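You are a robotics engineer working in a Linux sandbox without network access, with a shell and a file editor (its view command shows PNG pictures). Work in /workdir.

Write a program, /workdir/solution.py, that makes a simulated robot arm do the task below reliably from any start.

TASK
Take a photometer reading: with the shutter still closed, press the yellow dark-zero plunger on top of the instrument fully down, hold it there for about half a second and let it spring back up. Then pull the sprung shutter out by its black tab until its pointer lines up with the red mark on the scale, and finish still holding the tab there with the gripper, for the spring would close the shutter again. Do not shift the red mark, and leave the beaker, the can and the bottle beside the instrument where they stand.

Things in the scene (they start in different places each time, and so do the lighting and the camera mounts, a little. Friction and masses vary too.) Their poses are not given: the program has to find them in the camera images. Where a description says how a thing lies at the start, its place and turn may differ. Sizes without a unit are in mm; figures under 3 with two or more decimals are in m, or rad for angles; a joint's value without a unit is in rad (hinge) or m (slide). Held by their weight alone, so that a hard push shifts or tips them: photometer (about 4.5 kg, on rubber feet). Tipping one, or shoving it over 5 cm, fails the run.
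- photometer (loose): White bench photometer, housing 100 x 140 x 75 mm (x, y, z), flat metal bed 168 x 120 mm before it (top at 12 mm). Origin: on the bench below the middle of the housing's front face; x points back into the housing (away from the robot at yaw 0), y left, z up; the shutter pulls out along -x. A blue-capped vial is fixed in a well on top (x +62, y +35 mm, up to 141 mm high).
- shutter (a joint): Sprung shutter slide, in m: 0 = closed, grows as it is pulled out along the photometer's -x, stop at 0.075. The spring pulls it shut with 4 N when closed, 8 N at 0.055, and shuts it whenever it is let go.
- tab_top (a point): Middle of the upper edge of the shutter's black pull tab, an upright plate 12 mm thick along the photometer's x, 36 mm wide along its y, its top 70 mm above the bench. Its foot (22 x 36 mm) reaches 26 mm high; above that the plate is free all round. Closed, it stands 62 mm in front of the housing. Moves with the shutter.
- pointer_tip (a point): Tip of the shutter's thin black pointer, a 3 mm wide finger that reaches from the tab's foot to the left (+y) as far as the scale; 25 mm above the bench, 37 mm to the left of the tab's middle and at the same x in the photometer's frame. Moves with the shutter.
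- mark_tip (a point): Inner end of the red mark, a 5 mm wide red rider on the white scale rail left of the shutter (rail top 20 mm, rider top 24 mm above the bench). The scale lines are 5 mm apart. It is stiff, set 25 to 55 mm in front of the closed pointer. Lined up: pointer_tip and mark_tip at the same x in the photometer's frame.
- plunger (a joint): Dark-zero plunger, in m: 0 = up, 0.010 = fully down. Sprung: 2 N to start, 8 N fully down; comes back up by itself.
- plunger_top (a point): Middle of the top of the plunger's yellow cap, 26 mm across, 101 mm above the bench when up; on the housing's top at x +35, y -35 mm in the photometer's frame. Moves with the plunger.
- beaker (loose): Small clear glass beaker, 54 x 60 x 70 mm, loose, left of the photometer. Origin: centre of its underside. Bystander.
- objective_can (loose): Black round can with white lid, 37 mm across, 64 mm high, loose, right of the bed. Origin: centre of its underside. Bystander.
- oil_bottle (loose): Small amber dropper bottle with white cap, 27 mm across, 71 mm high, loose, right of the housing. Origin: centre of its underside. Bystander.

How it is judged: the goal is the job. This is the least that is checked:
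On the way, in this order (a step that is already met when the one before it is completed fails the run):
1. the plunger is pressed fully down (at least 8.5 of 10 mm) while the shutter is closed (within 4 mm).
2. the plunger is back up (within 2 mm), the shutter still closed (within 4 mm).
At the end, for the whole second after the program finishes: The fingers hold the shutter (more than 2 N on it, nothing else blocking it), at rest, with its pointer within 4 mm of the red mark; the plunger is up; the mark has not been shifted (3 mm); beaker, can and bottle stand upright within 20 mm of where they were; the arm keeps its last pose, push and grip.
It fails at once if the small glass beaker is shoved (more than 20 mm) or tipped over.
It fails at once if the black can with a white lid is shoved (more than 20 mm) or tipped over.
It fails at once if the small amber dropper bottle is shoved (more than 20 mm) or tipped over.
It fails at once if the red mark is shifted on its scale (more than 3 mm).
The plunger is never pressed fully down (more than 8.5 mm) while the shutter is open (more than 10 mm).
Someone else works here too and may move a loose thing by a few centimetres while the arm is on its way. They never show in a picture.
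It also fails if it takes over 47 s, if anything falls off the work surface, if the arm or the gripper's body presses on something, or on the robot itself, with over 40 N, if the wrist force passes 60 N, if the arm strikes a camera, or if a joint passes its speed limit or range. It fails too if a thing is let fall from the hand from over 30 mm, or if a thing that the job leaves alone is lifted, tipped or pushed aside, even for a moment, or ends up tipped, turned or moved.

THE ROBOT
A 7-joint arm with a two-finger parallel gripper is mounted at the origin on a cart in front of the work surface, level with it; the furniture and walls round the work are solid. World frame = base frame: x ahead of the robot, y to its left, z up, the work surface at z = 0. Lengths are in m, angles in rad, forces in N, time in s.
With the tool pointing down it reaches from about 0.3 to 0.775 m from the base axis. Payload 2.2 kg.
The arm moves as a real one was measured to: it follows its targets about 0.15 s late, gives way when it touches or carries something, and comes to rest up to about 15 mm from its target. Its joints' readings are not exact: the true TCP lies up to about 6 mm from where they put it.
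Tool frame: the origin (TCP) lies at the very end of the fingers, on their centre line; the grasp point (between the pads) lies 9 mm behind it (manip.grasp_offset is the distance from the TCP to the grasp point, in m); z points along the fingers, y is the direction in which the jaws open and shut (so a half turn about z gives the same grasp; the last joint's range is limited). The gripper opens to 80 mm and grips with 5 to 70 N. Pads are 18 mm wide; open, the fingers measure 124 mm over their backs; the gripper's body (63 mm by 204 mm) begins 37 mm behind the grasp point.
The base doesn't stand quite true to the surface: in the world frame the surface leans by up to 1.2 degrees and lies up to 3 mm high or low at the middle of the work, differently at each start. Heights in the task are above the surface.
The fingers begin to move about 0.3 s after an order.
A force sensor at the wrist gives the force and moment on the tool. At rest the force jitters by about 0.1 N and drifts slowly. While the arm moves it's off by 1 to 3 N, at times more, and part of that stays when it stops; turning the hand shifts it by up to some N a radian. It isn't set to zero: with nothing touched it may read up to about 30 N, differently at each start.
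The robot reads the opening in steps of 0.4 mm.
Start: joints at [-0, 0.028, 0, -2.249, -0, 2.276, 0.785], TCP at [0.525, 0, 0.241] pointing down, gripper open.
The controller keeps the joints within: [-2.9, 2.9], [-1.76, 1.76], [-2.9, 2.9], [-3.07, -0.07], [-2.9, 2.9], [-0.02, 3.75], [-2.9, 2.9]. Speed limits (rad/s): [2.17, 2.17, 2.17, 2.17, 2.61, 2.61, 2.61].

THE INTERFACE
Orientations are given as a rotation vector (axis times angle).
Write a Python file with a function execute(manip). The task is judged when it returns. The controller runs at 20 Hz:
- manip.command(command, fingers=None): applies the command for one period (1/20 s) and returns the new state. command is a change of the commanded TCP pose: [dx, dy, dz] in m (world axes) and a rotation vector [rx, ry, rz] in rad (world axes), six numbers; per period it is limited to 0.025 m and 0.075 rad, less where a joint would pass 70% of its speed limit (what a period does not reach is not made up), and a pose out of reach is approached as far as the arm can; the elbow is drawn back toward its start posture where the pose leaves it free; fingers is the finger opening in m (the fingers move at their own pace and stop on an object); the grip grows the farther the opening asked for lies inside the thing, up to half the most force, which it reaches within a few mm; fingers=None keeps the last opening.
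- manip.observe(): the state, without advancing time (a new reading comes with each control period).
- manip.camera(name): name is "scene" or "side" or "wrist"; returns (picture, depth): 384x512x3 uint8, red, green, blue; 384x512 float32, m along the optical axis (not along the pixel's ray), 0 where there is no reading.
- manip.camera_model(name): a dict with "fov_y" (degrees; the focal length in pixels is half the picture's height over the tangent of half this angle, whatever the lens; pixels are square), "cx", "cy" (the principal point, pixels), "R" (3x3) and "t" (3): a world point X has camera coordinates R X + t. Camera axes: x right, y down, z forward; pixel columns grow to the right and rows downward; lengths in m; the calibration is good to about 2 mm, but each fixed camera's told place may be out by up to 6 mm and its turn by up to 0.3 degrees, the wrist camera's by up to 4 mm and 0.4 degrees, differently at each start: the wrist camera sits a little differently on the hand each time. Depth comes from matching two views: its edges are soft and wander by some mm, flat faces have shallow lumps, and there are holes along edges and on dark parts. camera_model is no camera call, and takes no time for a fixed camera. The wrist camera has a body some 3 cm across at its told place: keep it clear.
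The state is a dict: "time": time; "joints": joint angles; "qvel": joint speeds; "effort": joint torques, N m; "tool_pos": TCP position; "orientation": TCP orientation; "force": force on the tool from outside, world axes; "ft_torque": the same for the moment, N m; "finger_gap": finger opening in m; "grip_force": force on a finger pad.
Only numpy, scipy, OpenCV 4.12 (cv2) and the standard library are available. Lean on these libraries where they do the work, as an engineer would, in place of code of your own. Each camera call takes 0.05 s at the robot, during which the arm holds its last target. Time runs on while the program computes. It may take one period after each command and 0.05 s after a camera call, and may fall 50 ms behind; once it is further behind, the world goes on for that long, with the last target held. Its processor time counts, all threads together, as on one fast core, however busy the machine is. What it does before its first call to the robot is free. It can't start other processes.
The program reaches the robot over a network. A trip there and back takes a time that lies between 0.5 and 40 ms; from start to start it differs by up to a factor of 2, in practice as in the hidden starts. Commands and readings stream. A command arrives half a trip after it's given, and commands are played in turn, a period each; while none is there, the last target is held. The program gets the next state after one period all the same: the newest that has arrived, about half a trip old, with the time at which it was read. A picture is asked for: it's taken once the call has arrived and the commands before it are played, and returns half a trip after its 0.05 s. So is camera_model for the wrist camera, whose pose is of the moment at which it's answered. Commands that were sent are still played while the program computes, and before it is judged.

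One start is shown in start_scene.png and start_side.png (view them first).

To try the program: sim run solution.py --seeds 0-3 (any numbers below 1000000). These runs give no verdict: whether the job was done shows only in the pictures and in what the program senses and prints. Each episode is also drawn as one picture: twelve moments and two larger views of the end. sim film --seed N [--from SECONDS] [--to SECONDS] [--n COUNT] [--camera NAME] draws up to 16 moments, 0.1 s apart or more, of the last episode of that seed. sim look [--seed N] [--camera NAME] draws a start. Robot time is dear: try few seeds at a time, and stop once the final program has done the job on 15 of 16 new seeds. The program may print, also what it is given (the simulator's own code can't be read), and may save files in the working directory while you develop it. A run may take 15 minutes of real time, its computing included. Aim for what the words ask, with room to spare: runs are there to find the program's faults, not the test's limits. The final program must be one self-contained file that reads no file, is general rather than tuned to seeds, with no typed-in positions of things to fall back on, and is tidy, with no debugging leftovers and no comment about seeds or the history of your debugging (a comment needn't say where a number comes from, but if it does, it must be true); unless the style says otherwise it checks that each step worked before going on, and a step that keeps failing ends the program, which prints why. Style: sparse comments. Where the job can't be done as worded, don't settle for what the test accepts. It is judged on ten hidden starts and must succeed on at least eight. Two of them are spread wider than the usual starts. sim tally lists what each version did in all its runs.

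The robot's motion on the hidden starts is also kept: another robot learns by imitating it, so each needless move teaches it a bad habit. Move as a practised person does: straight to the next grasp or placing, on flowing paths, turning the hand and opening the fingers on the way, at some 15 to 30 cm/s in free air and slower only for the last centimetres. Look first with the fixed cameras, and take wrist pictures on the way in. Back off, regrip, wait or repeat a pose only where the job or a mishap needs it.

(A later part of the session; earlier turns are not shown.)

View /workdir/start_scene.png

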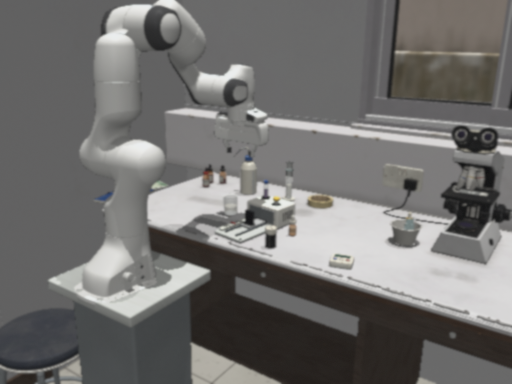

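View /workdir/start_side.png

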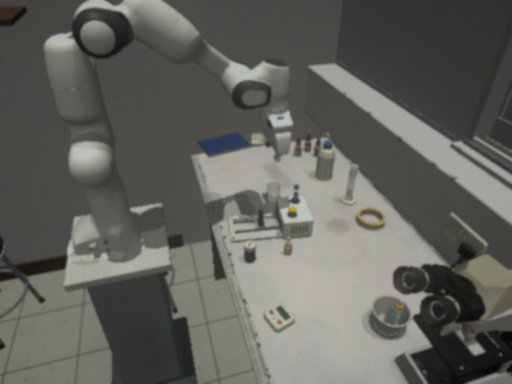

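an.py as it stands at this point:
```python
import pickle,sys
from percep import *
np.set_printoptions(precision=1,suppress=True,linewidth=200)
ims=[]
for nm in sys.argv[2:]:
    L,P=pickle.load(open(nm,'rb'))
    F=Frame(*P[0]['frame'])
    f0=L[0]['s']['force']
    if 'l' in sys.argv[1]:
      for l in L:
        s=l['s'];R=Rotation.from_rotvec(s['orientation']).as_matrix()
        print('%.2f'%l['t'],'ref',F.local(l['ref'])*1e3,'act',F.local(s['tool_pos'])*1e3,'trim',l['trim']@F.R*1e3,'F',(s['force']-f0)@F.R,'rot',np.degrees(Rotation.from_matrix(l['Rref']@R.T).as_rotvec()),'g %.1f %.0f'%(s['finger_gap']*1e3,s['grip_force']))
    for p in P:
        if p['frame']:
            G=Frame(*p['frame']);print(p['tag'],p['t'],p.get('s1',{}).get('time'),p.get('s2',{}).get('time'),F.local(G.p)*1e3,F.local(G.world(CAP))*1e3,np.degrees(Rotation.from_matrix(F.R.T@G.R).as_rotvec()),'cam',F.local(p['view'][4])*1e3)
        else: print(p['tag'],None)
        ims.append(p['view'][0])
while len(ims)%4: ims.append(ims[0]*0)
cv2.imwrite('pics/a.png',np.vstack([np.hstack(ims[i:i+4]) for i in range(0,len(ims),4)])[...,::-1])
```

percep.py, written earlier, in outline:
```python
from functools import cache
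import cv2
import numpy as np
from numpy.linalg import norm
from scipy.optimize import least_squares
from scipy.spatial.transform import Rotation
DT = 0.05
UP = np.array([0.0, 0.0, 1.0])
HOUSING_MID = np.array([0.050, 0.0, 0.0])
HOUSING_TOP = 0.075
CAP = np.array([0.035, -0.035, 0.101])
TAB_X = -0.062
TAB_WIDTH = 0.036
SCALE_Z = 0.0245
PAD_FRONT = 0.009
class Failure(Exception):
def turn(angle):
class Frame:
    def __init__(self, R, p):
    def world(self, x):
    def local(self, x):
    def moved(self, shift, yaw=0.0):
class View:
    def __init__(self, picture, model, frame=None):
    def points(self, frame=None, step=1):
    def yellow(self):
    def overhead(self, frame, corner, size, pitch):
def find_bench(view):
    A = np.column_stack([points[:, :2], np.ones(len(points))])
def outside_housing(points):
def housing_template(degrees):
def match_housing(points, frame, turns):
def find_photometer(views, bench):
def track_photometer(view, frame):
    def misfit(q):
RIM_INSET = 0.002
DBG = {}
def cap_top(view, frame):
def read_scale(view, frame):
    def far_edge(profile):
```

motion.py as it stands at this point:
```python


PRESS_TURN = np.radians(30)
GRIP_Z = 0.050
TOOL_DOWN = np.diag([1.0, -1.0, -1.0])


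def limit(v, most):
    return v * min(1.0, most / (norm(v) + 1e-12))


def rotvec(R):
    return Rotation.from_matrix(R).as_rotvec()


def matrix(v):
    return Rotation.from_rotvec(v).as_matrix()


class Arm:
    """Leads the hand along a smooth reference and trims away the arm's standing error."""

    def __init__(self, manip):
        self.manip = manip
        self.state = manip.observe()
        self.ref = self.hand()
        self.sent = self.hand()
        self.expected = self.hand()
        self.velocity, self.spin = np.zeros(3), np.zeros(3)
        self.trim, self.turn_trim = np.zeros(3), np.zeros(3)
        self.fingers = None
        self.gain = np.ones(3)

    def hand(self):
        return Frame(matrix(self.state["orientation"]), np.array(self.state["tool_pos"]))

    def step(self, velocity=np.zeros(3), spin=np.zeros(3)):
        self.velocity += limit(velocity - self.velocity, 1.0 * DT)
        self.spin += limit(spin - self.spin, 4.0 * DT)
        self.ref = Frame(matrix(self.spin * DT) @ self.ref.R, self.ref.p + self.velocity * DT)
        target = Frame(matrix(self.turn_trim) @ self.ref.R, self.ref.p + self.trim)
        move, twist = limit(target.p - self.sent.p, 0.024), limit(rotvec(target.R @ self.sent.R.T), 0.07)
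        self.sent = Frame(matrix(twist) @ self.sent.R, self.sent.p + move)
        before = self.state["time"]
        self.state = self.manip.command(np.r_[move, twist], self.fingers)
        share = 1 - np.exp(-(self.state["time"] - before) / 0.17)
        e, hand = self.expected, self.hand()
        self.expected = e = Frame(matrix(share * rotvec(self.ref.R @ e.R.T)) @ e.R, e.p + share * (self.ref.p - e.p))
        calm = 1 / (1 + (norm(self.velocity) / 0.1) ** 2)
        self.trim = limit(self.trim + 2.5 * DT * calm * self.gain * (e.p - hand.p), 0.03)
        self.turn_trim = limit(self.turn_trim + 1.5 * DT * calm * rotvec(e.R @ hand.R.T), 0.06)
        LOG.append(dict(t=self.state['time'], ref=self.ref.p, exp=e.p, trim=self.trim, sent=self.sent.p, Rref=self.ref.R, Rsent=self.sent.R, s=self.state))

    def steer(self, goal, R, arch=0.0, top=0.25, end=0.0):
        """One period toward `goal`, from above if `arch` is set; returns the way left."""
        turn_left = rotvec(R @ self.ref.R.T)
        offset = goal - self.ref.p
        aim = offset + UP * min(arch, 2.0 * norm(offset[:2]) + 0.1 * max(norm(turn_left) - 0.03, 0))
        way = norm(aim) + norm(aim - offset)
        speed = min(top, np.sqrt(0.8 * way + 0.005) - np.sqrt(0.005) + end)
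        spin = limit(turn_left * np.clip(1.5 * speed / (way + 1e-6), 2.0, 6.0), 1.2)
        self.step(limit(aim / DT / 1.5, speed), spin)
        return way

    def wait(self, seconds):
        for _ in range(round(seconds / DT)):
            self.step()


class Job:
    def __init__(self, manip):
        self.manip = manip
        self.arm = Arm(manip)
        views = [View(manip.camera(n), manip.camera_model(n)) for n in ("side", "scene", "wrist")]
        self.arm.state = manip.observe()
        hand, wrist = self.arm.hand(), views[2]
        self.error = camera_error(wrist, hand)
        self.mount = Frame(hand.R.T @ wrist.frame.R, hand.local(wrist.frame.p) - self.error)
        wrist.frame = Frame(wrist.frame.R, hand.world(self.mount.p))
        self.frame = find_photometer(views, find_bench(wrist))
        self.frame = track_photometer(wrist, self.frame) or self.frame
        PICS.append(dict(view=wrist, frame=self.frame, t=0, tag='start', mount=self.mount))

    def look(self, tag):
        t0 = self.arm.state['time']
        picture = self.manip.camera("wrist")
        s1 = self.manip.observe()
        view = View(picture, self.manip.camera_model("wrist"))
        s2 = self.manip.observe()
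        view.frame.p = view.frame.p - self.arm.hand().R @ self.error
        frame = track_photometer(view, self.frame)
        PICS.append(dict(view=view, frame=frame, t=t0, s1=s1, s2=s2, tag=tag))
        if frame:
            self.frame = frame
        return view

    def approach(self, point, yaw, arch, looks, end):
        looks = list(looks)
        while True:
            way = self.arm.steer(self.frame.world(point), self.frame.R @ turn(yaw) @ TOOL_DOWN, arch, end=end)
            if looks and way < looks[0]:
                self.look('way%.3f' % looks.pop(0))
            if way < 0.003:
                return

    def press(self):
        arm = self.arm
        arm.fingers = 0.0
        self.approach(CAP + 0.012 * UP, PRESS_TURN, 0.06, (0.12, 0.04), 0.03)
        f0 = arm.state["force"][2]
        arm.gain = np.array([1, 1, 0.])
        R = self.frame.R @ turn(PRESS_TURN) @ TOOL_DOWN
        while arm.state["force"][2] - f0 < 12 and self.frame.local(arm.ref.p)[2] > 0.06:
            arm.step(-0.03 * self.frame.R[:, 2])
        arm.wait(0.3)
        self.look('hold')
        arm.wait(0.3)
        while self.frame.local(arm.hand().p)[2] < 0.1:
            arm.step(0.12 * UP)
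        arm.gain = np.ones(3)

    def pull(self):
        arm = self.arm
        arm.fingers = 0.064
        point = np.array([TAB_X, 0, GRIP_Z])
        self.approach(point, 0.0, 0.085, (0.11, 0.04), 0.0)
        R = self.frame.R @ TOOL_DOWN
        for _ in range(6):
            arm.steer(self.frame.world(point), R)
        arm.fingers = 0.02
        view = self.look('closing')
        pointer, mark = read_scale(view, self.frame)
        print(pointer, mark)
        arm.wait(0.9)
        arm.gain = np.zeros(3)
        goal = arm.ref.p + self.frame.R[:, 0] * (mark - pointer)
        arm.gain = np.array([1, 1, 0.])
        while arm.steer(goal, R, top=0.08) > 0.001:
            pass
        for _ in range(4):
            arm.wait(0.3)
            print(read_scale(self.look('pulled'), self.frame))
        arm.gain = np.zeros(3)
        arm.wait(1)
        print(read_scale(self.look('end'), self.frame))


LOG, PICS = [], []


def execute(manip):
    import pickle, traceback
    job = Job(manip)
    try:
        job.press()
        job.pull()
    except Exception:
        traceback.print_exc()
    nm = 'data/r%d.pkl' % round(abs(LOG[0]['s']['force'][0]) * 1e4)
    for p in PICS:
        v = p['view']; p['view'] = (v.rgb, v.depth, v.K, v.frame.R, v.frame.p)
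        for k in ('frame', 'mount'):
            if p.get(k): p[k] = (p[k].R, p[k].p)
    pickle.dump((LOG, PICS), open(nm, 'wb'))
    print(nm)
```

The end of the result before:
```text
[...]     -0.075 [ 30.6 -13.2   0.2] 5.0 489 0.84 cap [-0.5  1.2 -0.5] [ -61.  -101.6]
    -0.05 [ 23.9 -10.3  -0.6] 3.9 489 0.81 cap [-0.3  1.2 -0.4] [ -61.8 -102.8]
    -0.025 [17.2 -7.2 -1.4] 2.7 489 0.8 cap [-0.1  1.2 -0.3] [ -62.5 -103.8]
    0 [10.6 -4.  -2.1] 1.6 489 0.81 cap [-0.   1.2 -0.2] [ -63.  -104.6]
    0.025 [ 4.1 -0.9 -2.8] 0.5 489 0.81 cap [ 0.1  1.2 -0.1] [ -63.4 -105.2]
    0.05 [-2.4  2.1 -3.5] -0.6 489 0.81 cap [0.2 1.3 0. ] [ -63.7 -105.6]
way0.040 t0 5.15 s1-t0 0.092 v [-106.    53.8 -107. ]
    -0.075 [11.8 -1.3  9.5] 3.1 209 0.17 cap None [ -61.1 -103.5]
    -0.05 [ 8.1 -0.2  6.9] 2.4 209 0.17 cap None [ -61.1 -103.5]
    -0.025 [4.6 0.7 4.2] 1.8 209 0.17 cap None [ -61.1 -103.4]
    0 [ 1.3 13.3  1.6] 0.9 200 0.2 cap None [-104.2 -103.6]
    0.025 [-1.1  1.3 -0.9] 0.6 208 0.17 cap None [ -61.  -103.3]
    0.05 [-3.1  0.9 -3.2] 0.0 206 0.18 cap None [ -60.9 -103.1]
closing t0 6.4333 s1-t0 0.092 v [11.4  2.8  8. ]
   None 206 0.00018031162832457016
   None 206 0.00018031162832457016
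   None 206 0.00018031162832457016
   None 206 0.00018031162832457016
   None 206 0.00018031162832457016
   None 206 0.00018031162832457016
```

```bash
cd /workdir; python3 an.py l data/r4261.pkl | cut -c1-130 | awk 'NR%2==0'; cat > idn.py <<'E'
import pickle,sys
from percep import *
np.set_printoptions(precision=3,suppress=True,linewidth=200)
def fk(q):
    a=[0,0,0,.0825,-.0825,0,.088];d=[.333,0,.316,0,.384,0,0];al=np.array([0,-1,1,1,-1,1,1])*np.pi/2
    T=np.eye(4);Z=[];O=[]
    for i in range(7):
        c,s,ca,sa=np.cos(q[i]),np.sin(q[i]),np.cos(al[i]),np.sin(al[i])
        T=T@np.array([[c,-s,0,a[i]],[s*ca,c*ca,-sa,-sa*d[i]],[s*sa,c*sa,ca,ca*d[i]],[0,0,0,1]]);Z.append(T[:3,2]);O.append(T[:3,3])
    p=T[:3,3]+T[:3,2]*.2192
    return p,np.array([np.r_[np.cross(z,p-o),z] for z,o in zip(Z,O)]).T
X=[];Y=[]
for nm in sys.argv[1:]:
    L,P=pickle.load(open(nm,'rb'))
    print(fk(L[0]['s']['joints'])[0],L[0]['s']['tool_pos'])
    f0=L[0]['s']['force']
    for i in range(3,len(L)-1):
        l=L[i];s=l['s']
        if norm(s['force']-f0)>3.5 or s['grip_force']>1 or L[i+1]['t']-L[i-3]['t']>.21: continue
        p,J=fk(s['joints']);R=Rotation.from_rotvec(s['orientation']).as_matrix()
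        e=lambda k:np.linalg.pinv(J)@np.r_[L[k]['sent']-s['tool_pos'],Rotation.from_matrix(L[k]['Rsent']@R.T).as_rotvec()]
        Y.append([e(i),e(i-1),e(i-2)]);X.append([s['qvel'],(L[i+1]['s']['qvel']-L[i-1]['s']['qvel'])/.1,np.tanh(s['qvel']/.01),np.ones(7)])
X=np.array(X);Y=np.array(Y)
for k in range(3):
  for j in range(7):
    c,*_=np.linalg.lstsq(X[:,:,j],Y[:,k,j],rcond=None);print(k,j,c[:2],c[2:]*1e3,'rms',np.std(X[:,:,j]@c-Y[:,k,j])*1e3)
E
python3 idn.py data/r16279.pkl data/r4261.pkl
```

```text
0.51 ref [-135.7   62.3  237.8] act [-141.9   65.8  240.1] trim [ 0.3 -0.2 -0.1] F [-0.  -0.1  0.1] rot [-0.1 -0.1  1.5] g 80.3 0
0.61 ref [-121.2   54.1  232.3] act [-141.9   65.7  240. ] trim [ 0.7 -0.4 -0.3] F [-0.3  0.3  0.1] rot [-0.1 -0.2  3.1] g 80.3 0
0.71 ref [-100.6   42.4  224.5] act [-140.3   62.6  238.7] trim [ 1.3 -0.7 -0.5] F [-1.   1.9  1.3] rot [-0.2 -0.4  3.6] g 80.3 0
0.81 ref [-79.9  30.6 216.7] act [-129.8   52.8  235.9] trim [ 2.1 -1.  -0.8] F [-1.   1.1  2.9] rot [-0.2 -0.3  3.5] g 77.6 0
0.91 ref [-59.3  18.9 208.9] act [-110.4   37.6  230.3] trim [ 3.  -1.1 -1.2] F [ 1.7 -0.9  0.7] rot [-0.1  0.   3.2] g 68.7 0
1.01 ref [-38.7   7.1 201.1] act [-88.   22.6 221.5] trim [ 3.7 -1.1 -1.5] F [-0.3  0.1  1.7] rot [0.2 0.1 2.9] g 59.0 0
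1.11 ref [-18.   -4.6 193.3] act [-65.7  10.3 211.4] trim [ 4.4 -1.1 -1.8] F [ 0.3 -0.1  1.8] rot [ 0.4 -0.   2.6] g 48.9 0
1.21 ref [  2.6 -16.3 185.5] act [-43.6  -0.4 201.9] trim [ 5.  -1.1 -2. ] F [-1.4 -1.6  0.1] rot [0.6 0.  2.3] g 39.2 0
1.44 ref [ 23.4 -27.5 177.1] act [  2.1 -23.1 182.8] trim [ 5.1 -0.9 -2. ] F [ 1.5 -1.2 -1.7] rot [1.1 0.7 1.3] g 15.5 0
1.54 ref [ 42.4 -37.7 167. ] act [ 10.3 -24.6 178. ] trim [ 5.4 -0.8 -1.9] F [-1.3  1.4 -1.8] rot [1.2 0.8 1.4] g 5.8 0
1.64 ref [ 53.9 -44.  152.1] act [ 23.5 -29.5 176.3] trim [ 6.  -1.  -2.3] F [0.  1.2 0.2] rot [1.4 1.3 1.2] g 0.8 0
1.74 ref [ 56.7 -45.5 136.3] act [ 39.8 -40.7 169.8] trim [ 6.4 -1.  -3.2] F [ 0.3 -1.1  1.3] rot [1.5 1.4 1.1] g 0.4 0
1.98 ref [ 50.2 -44.4 122.6] act [ 57.4 -53.2 128.8] trim [ 6.  -0.2 -2.9] F [-1.1  0.  -3.3] rot [ 1.2 -0.   0.6] g 0.4 0
2.08 ref [ 46.2 -43.7 110.4] act [ 59.  -49.5 122.4] trim [ 5.1  0.4 -2.6] F [ 1.8  0.2 -0.4] rot [ 1.  -0.2  0.5] g 0.4 0
2.17 ref [ 44.4 -43.4 100.9] act [ 55.7 -46.7 117.1] trim [ 3.9  0.9 -2.8] F [0.3 1.2 0.7] rot [ 0.7 -0.7  0.3] g 0.4 0
2.27 ref [ 43.5 -43.2  94.2] act [ 50.3 -45.3 107.9] trim [ 3.   1.3 -3.2] F [0.9 0.1 0.4] rot [ 0.4 -1.3  0.2] g 0.4 0
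2.38 ref [ 43.2 -43.2  91.3] act [ 46.5 -44.7  97.3] trim [ 2.4  1.6 -2.9] F [-0.9 -0.1 -0.3] rot [ 0.3 -1.5  0.1] g 0.4 0
2.48 ref [ 43.2 -43.2  88.3] act [ 46.2 -44.5  91.2] trim [ 1.9  1.9 -2.8] F [-0.6 -0.9  4. ] rot [ 0.4 -1.2  0.1] g 0.4 3
2.58 ref [ 43.2 -43.2  85.3] act [ 46.2 -44.4  90.4] trim [ 1.3  2.2 -2.8] F [-1.1 -0.8  5.6] rot [ 0.4 -1.1  0.1] g 0.4 3
2.67 ref [ 43.2 -43.2  82.3] act [ 46.1 -44.4  89.6] trim [ 0.7  2.4 -2.8] F [-0.8 -1.1  5.7] rot [ 0.5 -0.9  0.1] g 0.4 3
2.77 ref [ 43.2 -43.2  79.3] act [ 46.  -44.3  88.2] trim [ 0.1  2.7 -2.8] F [ 0.4 -0.5  6.4] rot [ 0.5 -0.6  0.1] g 0.4 3
2.88 ref [ 43.2 -43.2  76.3] act [ 45.9 -44.2  86.7] trim [-0.5  2.9 -2.8] F [ 0.8 -1.1  7.3] rot [ 0.5 -0.3  0.1] g 0.4 4
2.98 ref [ 43.2 -43.2  74.8] act [ 46.  -44.2  86.3] trim [-1.1  3.2 -2.8] F [-1.6 -1.8 13.8] rot [ 0.5 -0.2  0.1] g 0.4 7
3.08 ref [ 43.2 -43.2  74.8] act [ 46.  -44.3  86.1] trim [-1.8  3.4 -2.8] F [-2.3 -2.1 16.5] rot [ 0.4 -0.1  0.1] g 0.4 8
3.17 ref [ 43.2 -43.2  74.8] act [ 46.  -44.2  86.1] trim [-2.5  3.7 -2.8] F [-1.9 -2.3 16.5] rot [ 0.4 -0.1  0. ] g 0.4 8
3.41 ref [ 43.2 -43.2  74.8] act [ 45.9 -44.1  86.1] trim [-3.1  3.9 -2.8] F [-0.9 -2.4 16.3] rot [0.3 0.1 0. ] g 0.4 8
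3.51 ref [ 43.2 -43.2  74.8] act [ 45.9 -44.1  86.1] trim [-3.8  4.2 -2.8] F [-0.7 -2.5 16.4] rot [0.3 0.2 0. ] g 0.4 8
3.61 ref [ 43.2 -43.2  74.8] act [ 45.9 -44.1  86.1] trim [-4.4  4.4 -2.8] F [-0.4 -2.9 16.4] rot [0.3 0.2 0. ] g 0.4 8
3.71 ref [ 43.2 -43.2  77.3] act [ 45.8 -44.1  86.1] trim [-5.   4.6 -2.8] F [ 0.1 -2.9 16.2] rot [0.2 0.3 0.1] g 0.4 8
3.81 ref [ 43.4 -43.2  88.3] act [ 45.8 -44.1  86.2] trim [-5.3  4.7 -2.8] F [ 0.5 -2.8 15.1] rot [0.2 0.3 0.1] g 0.4 7
3.91 ref [ 43.5 -43.2 100.3] act [ 45.9 -44.   86.7] trim [-5.5  4.8 -2.8] F [ 1.9 -2.7  7.2] rot [0.2 0.4 0.1] g 0.4 4
4.01 ref [ 43.6 -43.3 112.3] act [ 46.2 -43.9  89.1] trim [-5.8  4.8 -2.7] F [-0.9 -2.4  4.7] rot [0.2 0.5 0.1] g 0.4 3
4.11 ref [ 37.4 -40.5 121.5] act [ 46.6 -43.7  96. ] trim [-6.2  5.  -1.6] F [-1.3 -2.5  1.6] rot [ 0.3  0.9 -1.7] g 0.4 1
4.21 ref [ 22.9 -34.2 126.3] act [ 47.  -40.5 105.5] trim [-6.9  5.  -0.9] F [-0.   0.5  0.5] rot [ 0.4  1.4 -5.8] g 0.4 0
4.31 ref [  1.3 -24.8 126.3] act [ 42.5 -35.9 114. ] trim [-7.6  5.1 -0.6] F [ 1.7 -0.1  0.7] rot [  0.    1.5 -10.4] g 0.4 0
4.41 ref [-21.6 -14.9 125.2] act [ 28.7 -29.4 118.5] trim [-8.4  5.2 -0.4] F [-0.4 -2.   0.3] rot [ -0.5   1.  -12.2] g 3.1 0
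4.51 ref [-43.6  -5.4 122.1] act [  5.  -17.8 118.4] trim [-9.2  5.2 -0.3] F [-2.3 -0.4  2.6] rot [ -1.2  -0.3 -12.2] g 12.0 0
4.75 ref [-62.    2.8 115.8] act [-53.7   9.2 112.2] trim [-9.5  4.9 -0.1] F [-1.1  1.5 -0.3] rot [-1.3 -1.3 -6.4] g 36.1 0
4.85 ref [-78.6  11.6 109.6] act [-62.5   8.7 112. ] trim [-9.3  4.5  0.1] F [-0.1  0.9 -0.2] rot [-1.  -1.  -8.2] g 46.2 0
4.95 ref [-87.9  16.5  98. ] act [-69.8   7.9 110.6] trim [-9.5  4.5  0.1] F [ 1.2 -1.8  0. ] rot [-1.1 -0.9 -8.2] g 56.3 0
5.05 ref [-88.7  16.8  84.3] act [-83.8  14.5 103.7] trim [-9.3  4.4 -0.3] F [-1.3 -0.8 -0.3] rot [-1.2 -1.  -7. ] g 62.9 0
5.15 ref [-87.4  16.1  72.7] act [-97.2  22.8  93.1] trim [-8.1  3.6 -0.8] F [-1.7 -0.5 -0.9] rot [-1.1 -1.  -5.6] g 64.0 0
5.38 ref [-83.2  12.7  68.1] act [-102.3   18.3   72.3] trim [-5.2  2.8 -0.7] F [-0.6 -0.1 -1.5] rot [-0.8 -0.4 -1.5] g 64.0 0
5.48 ref [-74.6   4.9  70.3] act [-101.    16.    69.2] trim [-3.2  2.3 -0.4] F [-1.2  0.  -0.6] rot [-0.7 -0.3 -0.8] g 64.0 0
5.58 ref [-67.7  -1.3  67.1] act [-95.8  13.6  69.4] trim [-0.6  1.4 -0.2] F [-3.1  1.3  0.2] rot [-0.5  0.  -0.4] g 64.0 0
5.68 ref [-66.8  -2.2  59.1] act [-84.5   7.2  72. ] trim [ 1.6  0.5 -0.8] F [ 1.4  0.4 -0.1] rot [-0.3  0.8  0.6] g 64.0 0
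5.78 ref [-67.2  -1.9  52.3] act [-74.6  -1.2  71.2] trim [ 2.8  0.5 -2.5] F [ 0.9 -1.   1.9] rot [-0.2  1.3  1.4] g 64.0 0
5.88 ref [-67.5  -1.7  47.4] act [-71.4  -6.2  63.4] trim [ 3.3  1.5 -4.3] F [ 1.7 -2.6  0.7] rot [-0.1  0.8  1.6] g 64.0 0
5.98 ref [-67.7  -1.6  44.1] act [-72.   -5.7  52.8] trim [ 4.1  2.7 -5.2] F [ 0.1 -0.3 -0.5] rot [-0.2  0.1  1.6] g 64.0 0
6.08 ref [-67.8  -1.5  42. ] act [-72.   -3.1  44.1] trim [ 5.1  3.3 -4.8] F [-1.1 -0.7 -0.1] rot [-0.3 -0.3  1.3] g 64.0 0
6.18 ref [-67.8  -1.5  40.8] act [-70.8  -1.   38.9] trim [ 5.9  3.3 -3.6] F [-0.4  0.4 -0.3] rot [-0.4 -0.4  1.2] g 64.0 0
6.28 ref [-67.9  -1.4  40.1] act [-69.2   0.1  36.8] trim [ 6.3  3.  -2.2] F [ 0.2 -0.6 -0.5] rot [-0.4 -0.4  1.1] g 64.0 0
6.38 ref [-67.9  -1.4  39.7] act [-67.7   0.6  37. ] trim [ 6.4  2.5 -1. ] F [-0.  -0.4 -0.6] rot [-0.3 -0.3  1. ] g 64.0 0
6.62 ref [-67.9  -1.4  39.6] act [-65.9   0.7  38.1] trim [ 6.   2.  -0.3] F [-0.1 -0.8 -0.2] rot [-0.3 -0.1  0.8] g 64.0 0
6.72 ref [-67.9  -1.4  39.6] act [-65.9   0.4  38.1] trim [5.5 1.5 0.1] F [ 0.1 -0.2 -0.2] rot [-0.3 -0.1  0.8] g 64.0 0
6.82 ref [-67.9  -1.4  39.6] act [-65.9   0.2  38.1] trim [5.  1.1 0.5] F [ 0.3 -0.1  0.1] rot [-0.3 -0.1  0.7] g 64.0 0
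6.92 ref [-67.9  -1.4  39.6] act [-65.8  -0.2  38.1] trim [4.5 0.8 0.9] F [-0.1 -0.4  0.3] rot [-0.3 -0.1  0.6] g 64.0 0
7.02 ref [-67.9  -1.4  39.6] act [-65.7  -0.6  38.1] trim [4.  0.5 1.3] F [ 0.1 -0.3  0.2] rot [-0.2 -0.1  0.5] g 57.0 0
7.12 ref [-67.9  -1.4  39.6] act [-65.7  -0.8  38.1] trim [3.4 0.4 1.6] F [ 0.1 -0.3  0.1] rot [-0.2 -0.1  0.4] g 47.3 0
7.22 ref [-67.9  -1.4  39.6] act [-65.7   1.9  38.2] trim [ 2.9 -0.1  2. ] F [ 2.2  3.9 -2.5] rot [-0.3  0.   0.2] g 37.6 2
7.32 ref [-67.9  -1.4  39.6] act [-65.6   2.6  38.3] trim [ 2.3 -1.2  2.3] F [ 0.8  2.7 -3.1] rot [-0.3  0.1  0. ] g 35.7 35
7.42 ref [-67.9  -1.4  39.6] act [-65.6   2.6  38.3] trim [ 1.7 -2.2  2.6] F [ 1.1  3.1 -3. ] rot [-0.3  0.1  0. ] g 35.7 35
start 0 None None [0. 0. 0.] [ 35. -35. 101.] [0. 0. 0.] cam [-65.8 103.8 331.3]
way0.040 1.7417 1.8417 1.875 [  7.9  -8.5 -22.3] [ 43.2 -43.2  78.7] [0.  0.  0.5] cam [119.9  -1.6 239. ]
way0.110 4.5583 4.6583 4.7 [-23.4  10.4  -6.4] [  9.  -27.   94.6] [ 0.   0.  -4.1] cam [ 38.7  35.5 204.4]
closing None
[ 0.525 -0.     0.24 ] [ 0.525 -0.     0.24 ]
[ 0.525 -0.     0.24 ] [ 0.525 -0.     0.24 ]
0 0 [0.117 0.018] [ 9.604 -1.662] rms 9.49286339901338
0 1 [0.195 0.031] [21.909 -5.618] rms 14.708479082888669
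0 2 [0.138 0.013] [ 5.5   -0.103] rms 9.337950051545446
0 3 [0.189 0.033] [16.517 -0.135] rms 18.064118149747742
0 4 [0.328 0.02 ] [2.097 7.238] rms 9.311421720024907
0 5 [0.178 0.03 ] [2.647 9.834] rms 20.245929396827172
0 6 [0.186 0.02 ] [25.145 -4.066] rms 16.618157632321147
1 0 [0.093 0.013] [ 8.773 -1.759] rms 7.149684361150668
1 1 [0.169 0.021] [18.509 -6.353] rms 10.061505551460368
1 2 [0.094 0.009] [6.045 0.908] rms 7.721312548128593
1 3 [0.171 0.023] [13.259 -0.195] rms 11.32237775483348
1 4 [0.276 0.016] [2.01  6.843] rms 8.437370075803424
1 5 [0.156 0.023] [6.727 5.377] rms 18.023889484733072
1 6 [0.153 0.012] [23.519 -2.653] rms 12.606948285303512
2 0 [0.068 0.008] [ 7.509 -1.836] rms 6.010219799272549
2 1 [0.14  0.012] [14.42  -6.405] rms 8.032602754863666
2 2 [0.047 0.005] [6.627 1.891] rms 6.455401970828859
2 3 [0.146 0.013] [10.628 -0.2  ] rms 7.3323143148074275
2 4 [0.217 0.013] [2.034 6.453] rms 7.6654829252425625
2 5 [0.134 0.017] [8.795 2.158] rms 16.034180693593
2 6 [0.115 0.004] [22.112 -1.46 ] rms 11.600161267701358
```

```bash
cd /workdir; cat > model.py <<'E'
import pickle,sys
from percep import *
def fk(q):
    a=[0,0,0,.0825,-.0825,0,.088];d=[.333,0,.316,0,.384,0,0];al=np.array([0,-1,1,1,-1,1,1])*np.pi/2
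    T=np.eye(4);Z=[];O=[]
    for i in range(7):
        c,s,ca,sa=np.cos(q[i]),np.sin(q[i]),np.cos(al[i]),np.sin(al[i])
        T=T@np.array([[c,-s,0,a[i]],[s*ca,c*ca,-sa,-sa*d[i]],[s*sa,c*sa,ca,ca*d[i]],[0,0,0,1]]);Z.append(T[:3,2]);O.append(T[:3,3])
    p=T[:3,3]+T[:3,2]*.2192
    return p,T[:3,:3]@turn(-np.pi/4),np.array([np.r_[np.cross(z,p-o),z] for z,o in zip(Z,O)]).T
Q0=np.array([0,.028,0,-2.249,0,2.276,.785])
def ik(q,p,R):
    for _ in range(3):
        a,B,J=fk(q);Ji=np.linalg.pinv(J)
        q=q+Ji@np.r_[p-a,Rotation.from_matrix(R@B.T).as_rotvec()]+.03*(np.eye(7)-Ji@J)@(Q0-q)
    return q
h=.005
def advance(q,v,u,par):
    w,z,fc,b=par
    v=v+h*(w*w*(u+b-q)-2*z*w*v)
    v=np.sign(v)*np.maximum(abs(v)-h*w*w*abs(fc),0)
    return q+h*v,v
if __name__=='__main__':
    np.set_printoptions(precision=3,suppress=True,linewidth=200)
    segs=[]
    for nm,rs in (('data/r16279.pkl',((0,2.12),(4.2,6.35))),('data/r4261.pkl',((0,2.4),(4.15,7.15)))):
        L,P=pickle.load(open(nm,'rb'));q=L[0]['s']['joints'];U=[]
        for l in L:q=ik(q,l['sent'],l['Rsent']);U.append(q)
        T=np.array([l['t'] for l in L]);U=np.array(U);Q=np.array([l['s']['joints'] for l in L]);V=np.array([l['s']['qvel'] for l in L])
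        print((U-Q)[::15]*1e3)
        for a,b in rs:segs.append((T,U,Q,V,np.flatnonzero((T>=a)&(T<=b))))
    def res(x,d):
        par=x.reshape(4,7);o=[]
        for T,U,Q,V,I in segs:
            q,v=Q[I[0]],V[I[0]];ts=np.arange(T[I[0]],T[I[-1]]+h,h)
            tt=np.ravel(np.c_[np.maximum(T-.05,np.r_[0,T[:-1]]),T]);uu=np.stack([np.r_[U[:1],U[:-1]],U],1).reshape(-1,7)
            us=np.array([np.interp(ts-d,tt,uu[:,j]) for j in range(7)]).T;qs=[]
            for u in us:qs.append(q);q,v=advance(q,v,u,par)
            o.append(np.array(qs)[np.rint((T[I]-ts[0])/h).astype(int)]-Q[I])
        return np.vstack(o)
    for d in(0,.04,.08):
        r=least_squares(lambda x:res(x,d).ravel(),np.r_[[9.]*7,[.7]*7,[.008]*7,[0.]*7],x_scale=np.r_[[9.]*7,[.7]*7,[.008]*14],max_nfev=15,bounds=(np.r_[[3]*7,[.1]*7,[0]*7,[-.05]*7],np.r_[[30]*7,[4]*7,[.05]*14]))
        print(d,'\n',r.x.reshape(4,7),res(r.x,d).std(0)*1e3);np.save('par%d.npy'%(d*100),r.x.reshape(4,7))
E
time python3 model.py
```

```text
[[   0.772    7.41     0.975    6.093   -0.183    1.092   -8.172]
 [ -18.779  147.894   60.016  180.727  -65.394  -48.021 -196.59 ]
 [ -54.122    0.04    62.067  -31.464  -69.228   48.708   27.923]
 [ -74.921   20.173   89.451  -21.497  -88.382   29.15    54.676]
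 [ -84.096 -123.474   94.59  -220.752  -56.461   69.426  226.816]
 [-110.105   50.328  104.437   41.567  -94.568   21.881  125.527]
 [-109.819   12.757   99.832   14.517 -106.682   12.927  104.362]
 [-115.782   -1.805  100.444   -4.95  -109.467   17.822   94.776]]
[[  -1.804    5.086   -1.468    4.067   -0.493    1.732  -13.006]
 [ -52.892  155.956    7.135  191.041   22.225  -36.928 -102.196]
 [ -28.03    11.469   35.455  -37.078   -3.756   62.644  -10.292]
 [ -42.353   12.794   49.962  -23.962   -7.584   49.652   -9.985]
 [ -36.255  -29.133   46.281  -37.784   -5.859   10.856   -7.814]
 [  28.997  -58.676  -23.907  -97.816   22.143   72.571   97.318]
 [ -11.676   57.868  -18.013   74.435   38.272  -10.995  -43.547]
 [  22.582    6.579  -22.279   10.022   39.642   12.293  -52.904]
 [  31.016  -10.061  -35.402  -13.581   42.415   15.581  -54.115]]
0 
 [[16.987  5.632  9.571  5.787 27.057  5.016  5.724]
 [ 2.903  0.616  1.103  0.753  0.942  0.745  0.508]
 [ 0.     0.021  0.05   0.006  0.05   0.028  0.05 ]
 [ 0.027  0.008 -0.044 -0.003  0.021  0.024 -0.021]] [47.224  7.954 30.253  8.802 18.531  9.594 26.578]
0.04 
 [[25.606  6.61   4.863  6.926 25.093  5.904  7.184]
 [ 3.607  0.609  0.478  0.777  1.019  0.778  0.511]
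 [ 0.     0.02   0.048  0.006  0.05   0.027  0.049]
 [ 0.027  0.008 -0.043 -0.003  0.019  0.023 -0.02 ]] [48.158  6.132 31.353  7.356 19.122  9.084 27.187]
0.08 
 [[12.577  7.885 19.05   8.669 17.59   7.277  9.344]
 [ 1.268  0.59   2.784  0.808  1.162  0.83   0.485]
 [ 0.     0.018  0.049  0.006  0.05   0.027  0.048]
 [ 0.028  0.007 -0.046 -0.003  0.022  0.023 -0.02 ]] [49.309  4.451 32.549  6.176 20.102  8.652 27.334]

real	0m28.066s
user	0m41.733s
sys	0m0.235s
```

```bash
cd /workdir; sed -i 's/def ik(q,p,R):/def ik(q,p,R,N=None):/; s/+.03\*(np.eye(7)-Ji@J)@(Q0-q)/+(0 if N is None else (np.eye(7)-Ji@J)@(N-q))/; s/for l in L:q=ik(q,l\[.sent.\],l\[.Rsent.\]);U.append(q)/for i,l in enumerate(L):q=ik(q,l["sent"],l["Rsent"],L[min(i+4,len(L)-1)]["s"]["joints"]);U.append(q)/; s/for d in(0,.04,.08)/for d in(.06,.09,.12)/; /print((U-Q)/d' model.py; python3 model.py
```

```text
0.06 
 [[11.549  7.164  8.255  7.667 21.532  6.572 10.056]
 [ 0.664  0.598  0.201  0.791  2.009  0.803  0.788]
 [ 0.009  0.019  0.008  0.006  0.01   0.028  0.023]
 [ 0.003  0.009 -0.003 -0.003 -0.001  0.024 -0.002]] [3.308 5.343 4.204 6.744 3.337 9.192 3.98 ]
0.09 
 [[13.994  8.208  8.665  9.262 30.     7.803 13.32 ]
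 [ 0.618  0.576  0.194  0.821  2.349  0.851  0.857]
 [ 0.008  0.018  0.007  0.006  0.01   0.028  0.022]
 [ 0.003  0.008 -0.003 -0.003 -0.001  0.024 -0.002]] [3.182 4.146 4.351 6.011 3.377 8.91  3.38 ]
0.12 
 [[17.08   9.57  19.115 11.791 30.     9.647 22.24 ]
 [ 0.542  0.552  0.533  0.877  1.813  0.919  1.119]
 [ 0.008  0.016  0.004  0.006  0.011  0.028  0.021]
 [ 0.003  0.007 -0.003 -0.003 -0.001  0.024 -0.001]] [3.235 3.586 5.521 5.674 3.473 8.7   3.471]
```

```bash
cd /workdir; cat > arm.py <<'E'


def limit(v, most):
    return v * min(1.0, most / (norm(v) + 1e-12))


def rotvec(R):
    return Rotation.from_matrix(R).as_rotvec()


def matrix(v):
    return Rotation.from_rotvec(v).as_matrix()


def braking_speed(way, deceleration=0.4, rate=7.0):
    tail = deceleration / rate
    return np.sqrt(2 * deceleration * way + tail ** 2) - tail


def hand_frame(state):
    return Frame(matrix(state["orientation"]), np.array(state["tool_pos"]))

G = dict(kp=0.5, ki=2.0, delay=0.12, lag=0.1, kd=0.0, kr=1.5, calm=0.15, ff=0.0, dec=0.3)

class Arm:
    """Leads the hand along a smooth reference and trims away the arm's standing error."""

    def __init__(self, manip):
        self.manip = manip
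        self.state = manip.observe()
        self.ref, self.sent = self.hand, self.hand
        self.past = [(self.state["time"], self.ref)]
        self.velocity, self.spin = np.zeros(3), np.zeros(3)
        self.trim, self.turn_trim, self.error = np.zeros(3), np.zeros(3), np.zeros(3)
        self.fingers = None
        self.free = True

    @property
    def hand(self):
        return hand_frame(self.state)

    def step(self, velocity=np.zeros(3), spin=np.zeros(3)):
        self.velocity += limit(velocity - self.velocity, 0.9 * DT)
        self.spin += limit(spin - self.spin, 4.0 * DT)
        self.ref = Frame(matrix(self.spin * DT) @ self.ref.R, self.ref.p + self.velocity * DT)
        move = limit(self.ref.p + self.trim + G['kp'] * self.error + G['ff'] * self.velocity - self.sent.p, 0.02)
        twist = limit(rotvec(matrix(self.turn_trim) @ self.ref.R @ self.sent.R.T), 0.07)
        self.sent = Frame(matrix(twist) @ self.sent.R, self.sent.p + move)
        self.state = self.manip.command(np.r_[move, twist], self.fingers)
        now = self.state["time"]
        self.past = self.past[-12:] + [(now, self.ref)]
        if self.free:
            times, refs = zip(*self.past)
            late = now - G['delay'] - G['lag'] * np.linspace(0, 2, 5)
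            due = np.mean([[np.interp(t, times, x) for x in np.transpose([r.p for r in refs])] for t in late], axis=0)
            self.error = due - self.hand.p
            calm = 1 / (1 + (norm(self.velocity) / G['calm']) ** 2)
            self.trim = limit(self.trim + G['ki'] * DT * calm * self.error, 0.025)
            due = refs[np.abs(np.array(times) - now + 0.2).argmin()].R
            self.turn_trim = limit(self.turn_trim + G['kr'] * DT * calm * rotvec(due @ self.hand.R.T), 0.06)
        LOG.append(dict(t=now, ref=self.ref.p, trim=self.trim, sent=self.sent.p, Rref=self.ref.R, Rsent=self.sent.R, s=self.state))

    def steer(self, goal, R, arch=0.0, top=0.22, end=0.0):
        """One period toward `goal`, coming in from up to `arch` above it; returns the way left."""
        turn_left = rotvec(R @ self.ref.R.T)
        offset = goal - self.ref.p
        across = norm(offset[:2])
        aim = offset + UP * min(arch, 1.5 * across + 0.1 * max(norm(turn_left) - 0.05, 0))
        velocity = limit(aim / DT, top)
        velocity[:2] = limit(velocity[:2], braking_speed(across, G['dec']))
        velocity[2:] = limit(velocity[2:], braking_speed(abs(aim[2]), G['dec']) + end)
        spin = limit(turn_left / DT, min(1.1, braking_speed(norm(turn_left), 2.0), 0.4 + 1.5 * top * norm(turn_left) / (norm(offset) + 0.01)))
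        self.step(velocity, spin)
        return norm(offset)

LOG=[]
E
cat > tune.py <<'E'
import sys
from model import *
exec(open('arm.py').read())
np.set_printoptions(precision=1,suppress=True,linewidth=200)
class Fake:
    def __init__(s,par,d):
        s.par=par;s.q=Q0.copy();s.v=np.zeros(7);s.u=Q0.copy();s.p,s.R,_=fk(Q0);s.t=0;s.buf=[Q0.copy()]*int(d/h)
    def observe(s):
        p,R,_=fk(s.q);return dict(time=s.t,tool_pos=p,orientation=rotvec(R))
    def run(s,u,n):
        u0=s.u;s.u=u
        for k in range(n):
            s.buf.append(u0+(u-u0)*(k+1)/n);s.q,s.v=advance(s.q,s.v,s.buf.pop(0),s.par);s.t+=h
    def command(s,c,f):
        s.p=s.p+c[:3];s.R=matrix(c[3:])@s.R;s.run(ik(s.u,s.p,s.R),10);return s.observe()
    def pic(s): s.run(s.u,18)
TD=np.diag([1.,-1,-1])
cases=[(.55,-.08,-24),(.6,.075,21),(.635,-.11,-20),(.553,-.02,3),(.6,.11,-13),(.627,.026,25)]
def trial(c,k,show=False):
    par=np.load('par%d.npy'%(9,12)[k%2]);par[2]*=(1,1.2,.8)[k%3];par[1,2]=.6
    m=Fake(par,(.09,.12)[k%2]);a=Arm(m);LOG.clear();F=Frame(turn(np.radians(c[2])),np.array([c[0],c[1],0]))
    looks=[.11,.025]
    while True:
        w=a.steer(F.world(CAP+.012*UP),F.R@turn(.52)@TD,.06,end=.04)
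        if looks and w<looks[0]:looks.pop(0);m.pic()
        if w<.004:break
    while a.hand.p[2]>.101:a.step(-.04*UP)
    e1=F.local(a.hand.p)-CAP;t1=m.t
    for _ in range(10):a.step()
    for _ in range(4):a.step(.12*UP)
    looks=[.09,.025];g=np.array([-.062,0,.05]);n=len(LOG)
    while True:
        w=a.steer(F.world(g),F.R@TD,.065)
        if looks and w<looks[0]:looks.pop(0);m.pic()
        if w<.004:break
    for _ in range(9):a.steer(F.world(g),F.R@TD)
    e2=F.local(a.hand.p)-g
    P=F.local([l['s']['tool_pos'] for l in LOG]);ov=-(P[n:,0].min()+.062),P[:n,0].max()-.035
    if show:
        for l,p in zip(LOG,P):print('%.2f'%l['t'],F.local(l['ref'])*1e3,p*1e3,l['trim']@F.R*1e3)
    return np.r_[e1[:2],e2,ov,t1/1e3,m.t/1e3]*1e3
def ev():
    r=np.array([trial(c,k) for k,c in enumerate(cases)]);return np.sqrt((r**2).mean(0))
if __name__=='__main__':
    base=dict(G);f=lambda r:(r[:7]**2).sum()
    print(ev())
    best=f(ev())
    for it in range(2):
      for k,vs in dict(delay=(.06,.1,.14,.18),lag=(.05,.08,.12),kp=(0,.3,.6,1),ki=(1,2,3,4),ff=(0,.05,.1),calm=(.05,.15,1),kr=(.7,1.5,3)).items():
        for v in vs:
            old=G[k];G[k]=v;r=ev()
            if f(r)<best-.3:best=f(r);print(k,v,r,best)
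            else:G[k]=old
    print(G);trial(cases[1],1,True)
E
time python3 tune.py
```

```text
[3.1 0.5 1.4 1.9 1.1 1.6 3.3 2.3 5.1]
delay 0.14 [2.7 0.6 1.1 1.9 1.2 1.3 2.8 2.3 5.1] 23.628471137154957
delay 0.18 [1.7 1.  0.8 1.9 2.  0.9 1.8 2.3 5.2] 16.36996036262252
kp 0.3 [0.5 1.1 1.2 2.1 2.4 1.1 0.9 2.3 5.1] 14.69410128242773
ki 3 [1.7 0.6 0.4 0.7 0.8 0.5 2.8 2.3 5.1] 12.34183567708521
ff 0.05 [0.4 0.9 1.  1.2 2.7 0.9 0.8 2.3 5.1] 11.84371567467695
calm 1 [0.5 1.5 0.6 1.1 2.  0.5 1.3 2.3 5.1] 9.891697567171647
{'kp': 0.3, 'ki': 3, 'delay': 0.18, 'lag': 0.1, 'kd': 0.0, 'kr': 1.5, 'calm': 1, 'ff': 0.05, 'dec': 0.3}
0.05 [-95.1 -42.9 239.8] [-97.1 -43.1 240.9] [0. 0. 0.]
0.10 [-91.1 -42.7 237.8] [-97.1 -43.1 240.9] [0. 0. 0.]
0.15 [-85.1 -42.3 234.7] [-97.1 -43.1 240.9] [0. 0. 0.]
0.20 [-77.1 -41.8 230.6] [-97.  -43.1 240.9] [ 0.  0. -0.]
0.25 [-67.3 -41.2 225.6] [-96.  -43.5 240.7] [-0.   0.1 -0.1]
0.30 [-57.6 -40.7 220.5] [-93.7 -44.3 239.8] [-0.1  0.3 -0.1]
0.35 [-47.8 -40.1 215.5] [-89.3 -44.6 237.6] [-0.4  0.5 -0. ]
0.40 [-38.6 -39.5 210.5] [-82.6 -43.8 233.8] [-1.   0.7  0.2]
0.45 [-30.  -39.  205.5] [-74.4 -42.2 228.3] [-1.9  0.8  0.8]
0.50 [-22.1 -38.5 200.6] [-65.6 -40.4 221.4] [-2.8  0.6  1.7]
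0.55 [-14.7 -38.  195.8] [-57.  -38.9 213.8] [-3.7  0.3  3.1]
0.69 [ -8.  -37.6 191.2] [-35.3 -33.9 194.4] [-4.  -0.5  5.3]
0.74 [ -1.8 -37.2 187. ] [-29.3 -32.9 189.7] [-4.  -1.4  7.5]
0.79 [  3.8 -36.9 183.1] [-25.2 -33.  186.8] [-3.6 -2.2  9.6]
0.84 [  8.8 -36.6 179.7] [-21.1 -32.8 185.8] [-3.  -3.  11.2]
0.89 [ 13.3 -36.3 175.9] [-16.1 -31.9 186.5] [-2.4 -3.9 12.4]
0.94 [ 17.2 -36.1 170.6] [-10.2 -31.4 187.8] [-2.1 -4.8 12.9]
0.99 [ 20.7 -35.9 164.9] [ -4.2 -31.6 188.9] [-2.1 -5.7 12.8]
1.04 [ 23.6 -35.7 158.9] [  1.6 -32.2 189. ] [-2.3 -6.4 12.3]
1.09 [ 26.1 -35.5 152.7] [  6.6 -33.2 187.2] [-2.5 -6.9 11.5]
1.14 [ 28.2 -35.4 146.6] [ 10.5 -34.3 183.3] [-2.6 -7.2 10.6]
1.19 [ 29.9 -35.3 140.7] [ 13.5 -35.5 177.7] [-2.4 -7.4  9.9]
1.24 [ 31.3 -35.2 134.9] [ 15.8 -36.4 170.7] [-2.1 -7.3  9.5]
1.29 [ 32.3 -35.2 129.7] [ 17.5 -36.9 163. ] [-1.5 -7.1  9.4]
1.43 [ 33.1 -35.1 125. ] [ 21.7 -36.8 142.3] [-0.6 -6.9  9.9]
1.48 [ 33.7 -35.1 120.8] [ 22.9 -36.7 136.6] [ 0.5 -6.7 10.4]
1.53 [ 34.1 -35.1 117.3] [ 23.9 -36.9 132.7] [ 1.5 -6.5 10.8]
1.58 [ 34.4 -35.  114.5] [ 25.1 -37.1 130.2] [ 2.6 -6.2 10.9]
1.63 [ 34.6 -35.  113.8] [ 26.7 -37.3 128.7] [ 3.4 -5.9 10.8]
1.68 [ 34.6 -35.  111.8] [ 28.4 -37.5 127.6] [ 4.1 -5.5 10.5]
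1.73 [ 34.6 -35.  109.8] [ 30.1 -37.8 126.5] [ 4.6 -5.1  9.9]
1.78 [ 34.6 -35.  107.8] [ 31.6 -38.1 125.6] [ 5.  -4.7  9. ]
1.83 [ 34.6 -35.  105.8] [ 32.8 -38.4 124.5] [ 5.2 -4.2  7.9]
1.88 [ 34.6 -35.  103.8] [ 33.7 -38.7 123. ] [ 5.3 -3.6  6.7]
1.93 [ 34.6 -35.  101.8] [ 34.2 -38.9 120.9] [ 5.3 -3.1  5.5]
1.98 [ 34.6 -35.   99.8] [ 34.5 -38.9 118.4] [ 5.3 -2.5  4.3]
2.03 [ 34.6 -35.   97.8] [ 34.6 -38.8 115.5] [ 5.3 -1.9  3.3]
2.08 [ 34.6 -35.   95.8] [ 34.5 -38.7 112.4] [ 5.3 -1.4  2.5]
2.13 [ 34.6 -35.   93.8] [ 34.5 -38.5 109.1] [ 5.4 -0.8  1.9]
2.18 [ 34.6 -35.   91.8] [ 34.4 -38.4 105.8] [ 5.4 -0.3  1.5]
2.23 [ 34.6 -35.   89.8] [ 34.3 -38.2 102.6] [5.4 0.1 1.3]
2.28 [ 34.6 -35.   87.8] [ 34.2 -38.   99.7] [5.5 0.6 1.2]
2.33 [ 34.6 -35.   87.8] [ 34.1 -37.8  96.9] [5.6 1.  1.2]
2.38 [ 34.6 -35.   87.8] [ 34.  -37.7  94.4] [5.7 1.4 1.3]
2.43 [ 34.6 -35.   87.8] [ 33.9 -37.6  92.1] [5.8 1.8 1.4]
2.48 [ 34.6 -35.   87.8] [ 33.9 -37.4  90.6] [5.9 2.1 1.5]
2.53 [ 34.6 -35.   87.8] [ 34.1 -37.2  90. ] [6.  2.5 1.5]
2.58 [ 34.6 -35.   87.8] [ 34.4 -36.9  90. ] [6.  2.7 1.3]
2.63 [ 34.6 -35.   87.8] [ 34.6 -36.5  90.1] [6. 3. 1.]
2.68 [ 34.6 -35.   87.8] [ 34.9 -36.   90.2] [5.9 3.1 0.7]
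2.73 [ 34.6 -35.   87.8] [ 35.1 -35.6  90.3] [5.9 3.2 0.3]
2.78 [ 34.6 -35.   87.8] [ 35.3 -35.2  90.3] [ 5.8  3.2 -0.1]
2.83 [ 34.6 -35.   90.1] [ 35.4 -34.9  90.4] [ 5.6  3.2 -0.5]
2.88 [ 34.6 -35.   94.6] [ 35.5 -34.7  90.4] [ 5.5  3.2 -0.8]
2.93 [ 34.6 -35.  100.6] [ 35.6 -34.6  90.4] [ 5.4  3.1 -1.2]
2.98 [ 34.6 -35.  106.6] [ 35.6 -34.5  90.4] [ 5.2  3.  -1.6]
3.03 [ 32.7 -34.3 111.6] [ 35.6 -34.5  90.4] [ 5.1  3.  -1.8]
3.08 [ 29.  -33.  115.5] [ 35.6 -34.5  90.4] [ 4.9  2.9 -1.8]
3.13 [ 23.4 -31.  118.2] [ 35.7 -34.6  90.8] [ 4.8  2.8 -1.3]
3.18 [ 16.3 -28.4 119.5] [ 35.9 -34.7  92.4] [ 4.5  2.8 -0.6]
3.23 [  7.7 -25.3 119.1] [ 34.9 -34.3  94.9] [4.4 2.7 0.6]
3.28 [ -0.4 -22.3 118.5] [ 31.9 -33.1  97.8] [4.4 2.6 2. ]
3.33 [ -7.9 -19.6 117.9] [ 26.5 -31.5 100.7] [4.9 2.3 3.7]
3.38 [-14.9 -17.1 117.3] [ 19.  -29.3 103.5] [5.7 2.  5.4]
3.52 [-21.2 -14.8 116.8] [ -3.3 -21.8 111.9] [7.1 1.6 6.4]
3.57 [-27.1 -12.7 116.4] [ -9.3 -19.5 114.9] [8.3 1.2 6.9]
3.62 [-32.4 -10.7 116. ] [-13.5 -17.8 117.1] [9.2 0.9 7. ]
3.67 [-37.1  -9.  113.7] [-17.1 -16.6 118.1] [9.9 0.7 6.9]
3.72 [-41.4  -7.5 110.2] [-20.7 -15.5 117.8] [10.4  0.6  6.8]
3.77 [-45.1  -6.1 106.1] [-24.4 -14.2 116.4] [10.9  0.5  6.9]
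3.82 [-48.4  -4.9 101.5] [-28.5 -12.6 114. ] [11.4  0.4  7.3]
3.87 [-51.2  -3.9  96.7] [-32.7 -10.9 110.5] [11.9  0.2  8. ]
3.92 [-53.6  -3.1  91.8] [-36.8  -9.2 106.2] [12.4  0.1  9.1]
3.97 [-55.5  -2.3  87.1] [-40.4  -7.8 102.2] [12.7 -0.  10.5]
4.02 [-57.2  -1.8  82.5] [-43.2  -6.6  98.8] [12.8 -0.1 11.8]
4.07 [-58.4  -1.3  78.2] [-45.2  -5.8  96.1] [12.7 -0.1 13. ]
4.12 [-59.4  -0.9  74.2] [-46.6  -5.2  93.9] [12.3 -0.  13.8]
4.17 [-60.2  -0.7  70.4] [-47.7  -4.8  92.2] [11.7  0.1 14.2]
4.31 [-60.7  -0.5  67. ] [-49.5  -4.1  88.5] [10.6  0.5 13.2]
4.36 [-61.1  -0.3  63.9] [-49.7  -3.9  87.7] [ 9.3  0.9 11.7]
4.41 [-61.4  -0.2  61.2] [-49.8  -3.8  87.1] [7.9 1.3 9.8]
4.46 [-61.6  -0.1  58.9] [-49.8  -3.8  86.5] [6.4 1.7 7.6]
4.51 [-61.7  -0.1  56.9] [-50.3  -3.6  85.1] [4.9 2.2 5.2]
4.56 [-61.8  -0.1  55.3] [-51.2  -3.3  82.6] [3.5 2.6 2.8]
4.61 [-61.9  -0.   53.9] [-52.5  -2.8  79. ] [2.2 3.  0.8]
4.66 [-61.9  -0.   52.9] [-54.2  -2.3  74.7] [ 1.2  3.3 -1. ]
4.71 [-62.  -0.  52.] [-56.   -1.7  69.9] [ 0.3  3.5 -2.4]
4.76 [-62.   -0.   51.4] [-57.7  -1.1  65.1] [-0.3  3.6 -3.4]
4.81 [-62.  -0.  51.] [-59.3  -0.6  60.8] [-0.6  3.7 -4. ]
4.86 [-62.   -0.   50.7] [-60.6  -0.1  57.1] [-0.8  3.7 -4.3]
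4.91 [-62.   -0.   50.4] [-61.5   0.2  54.2] [-0.8  3.7 -4.4]
4.96 [-62.   -0.   50.3] [-62.1   0.4  52.3] [-0.8  3.6 -4.3]
5.01 [-62.   -0.   50.2] [-62.2   0.4  51.1] [-0.8  3.6 -4.2]
5.06 [-62.   -0.   50.1] [-62.3   0.5  50.5] [-0.7  3.5 -4. ]
5.11 [-62.   -0.   50.1] [-62.4   0.5  50.4] [-0.7  3.4 -4. ]

real	1m32.806s
user	1m32.622s
sys	0m0.221s
```

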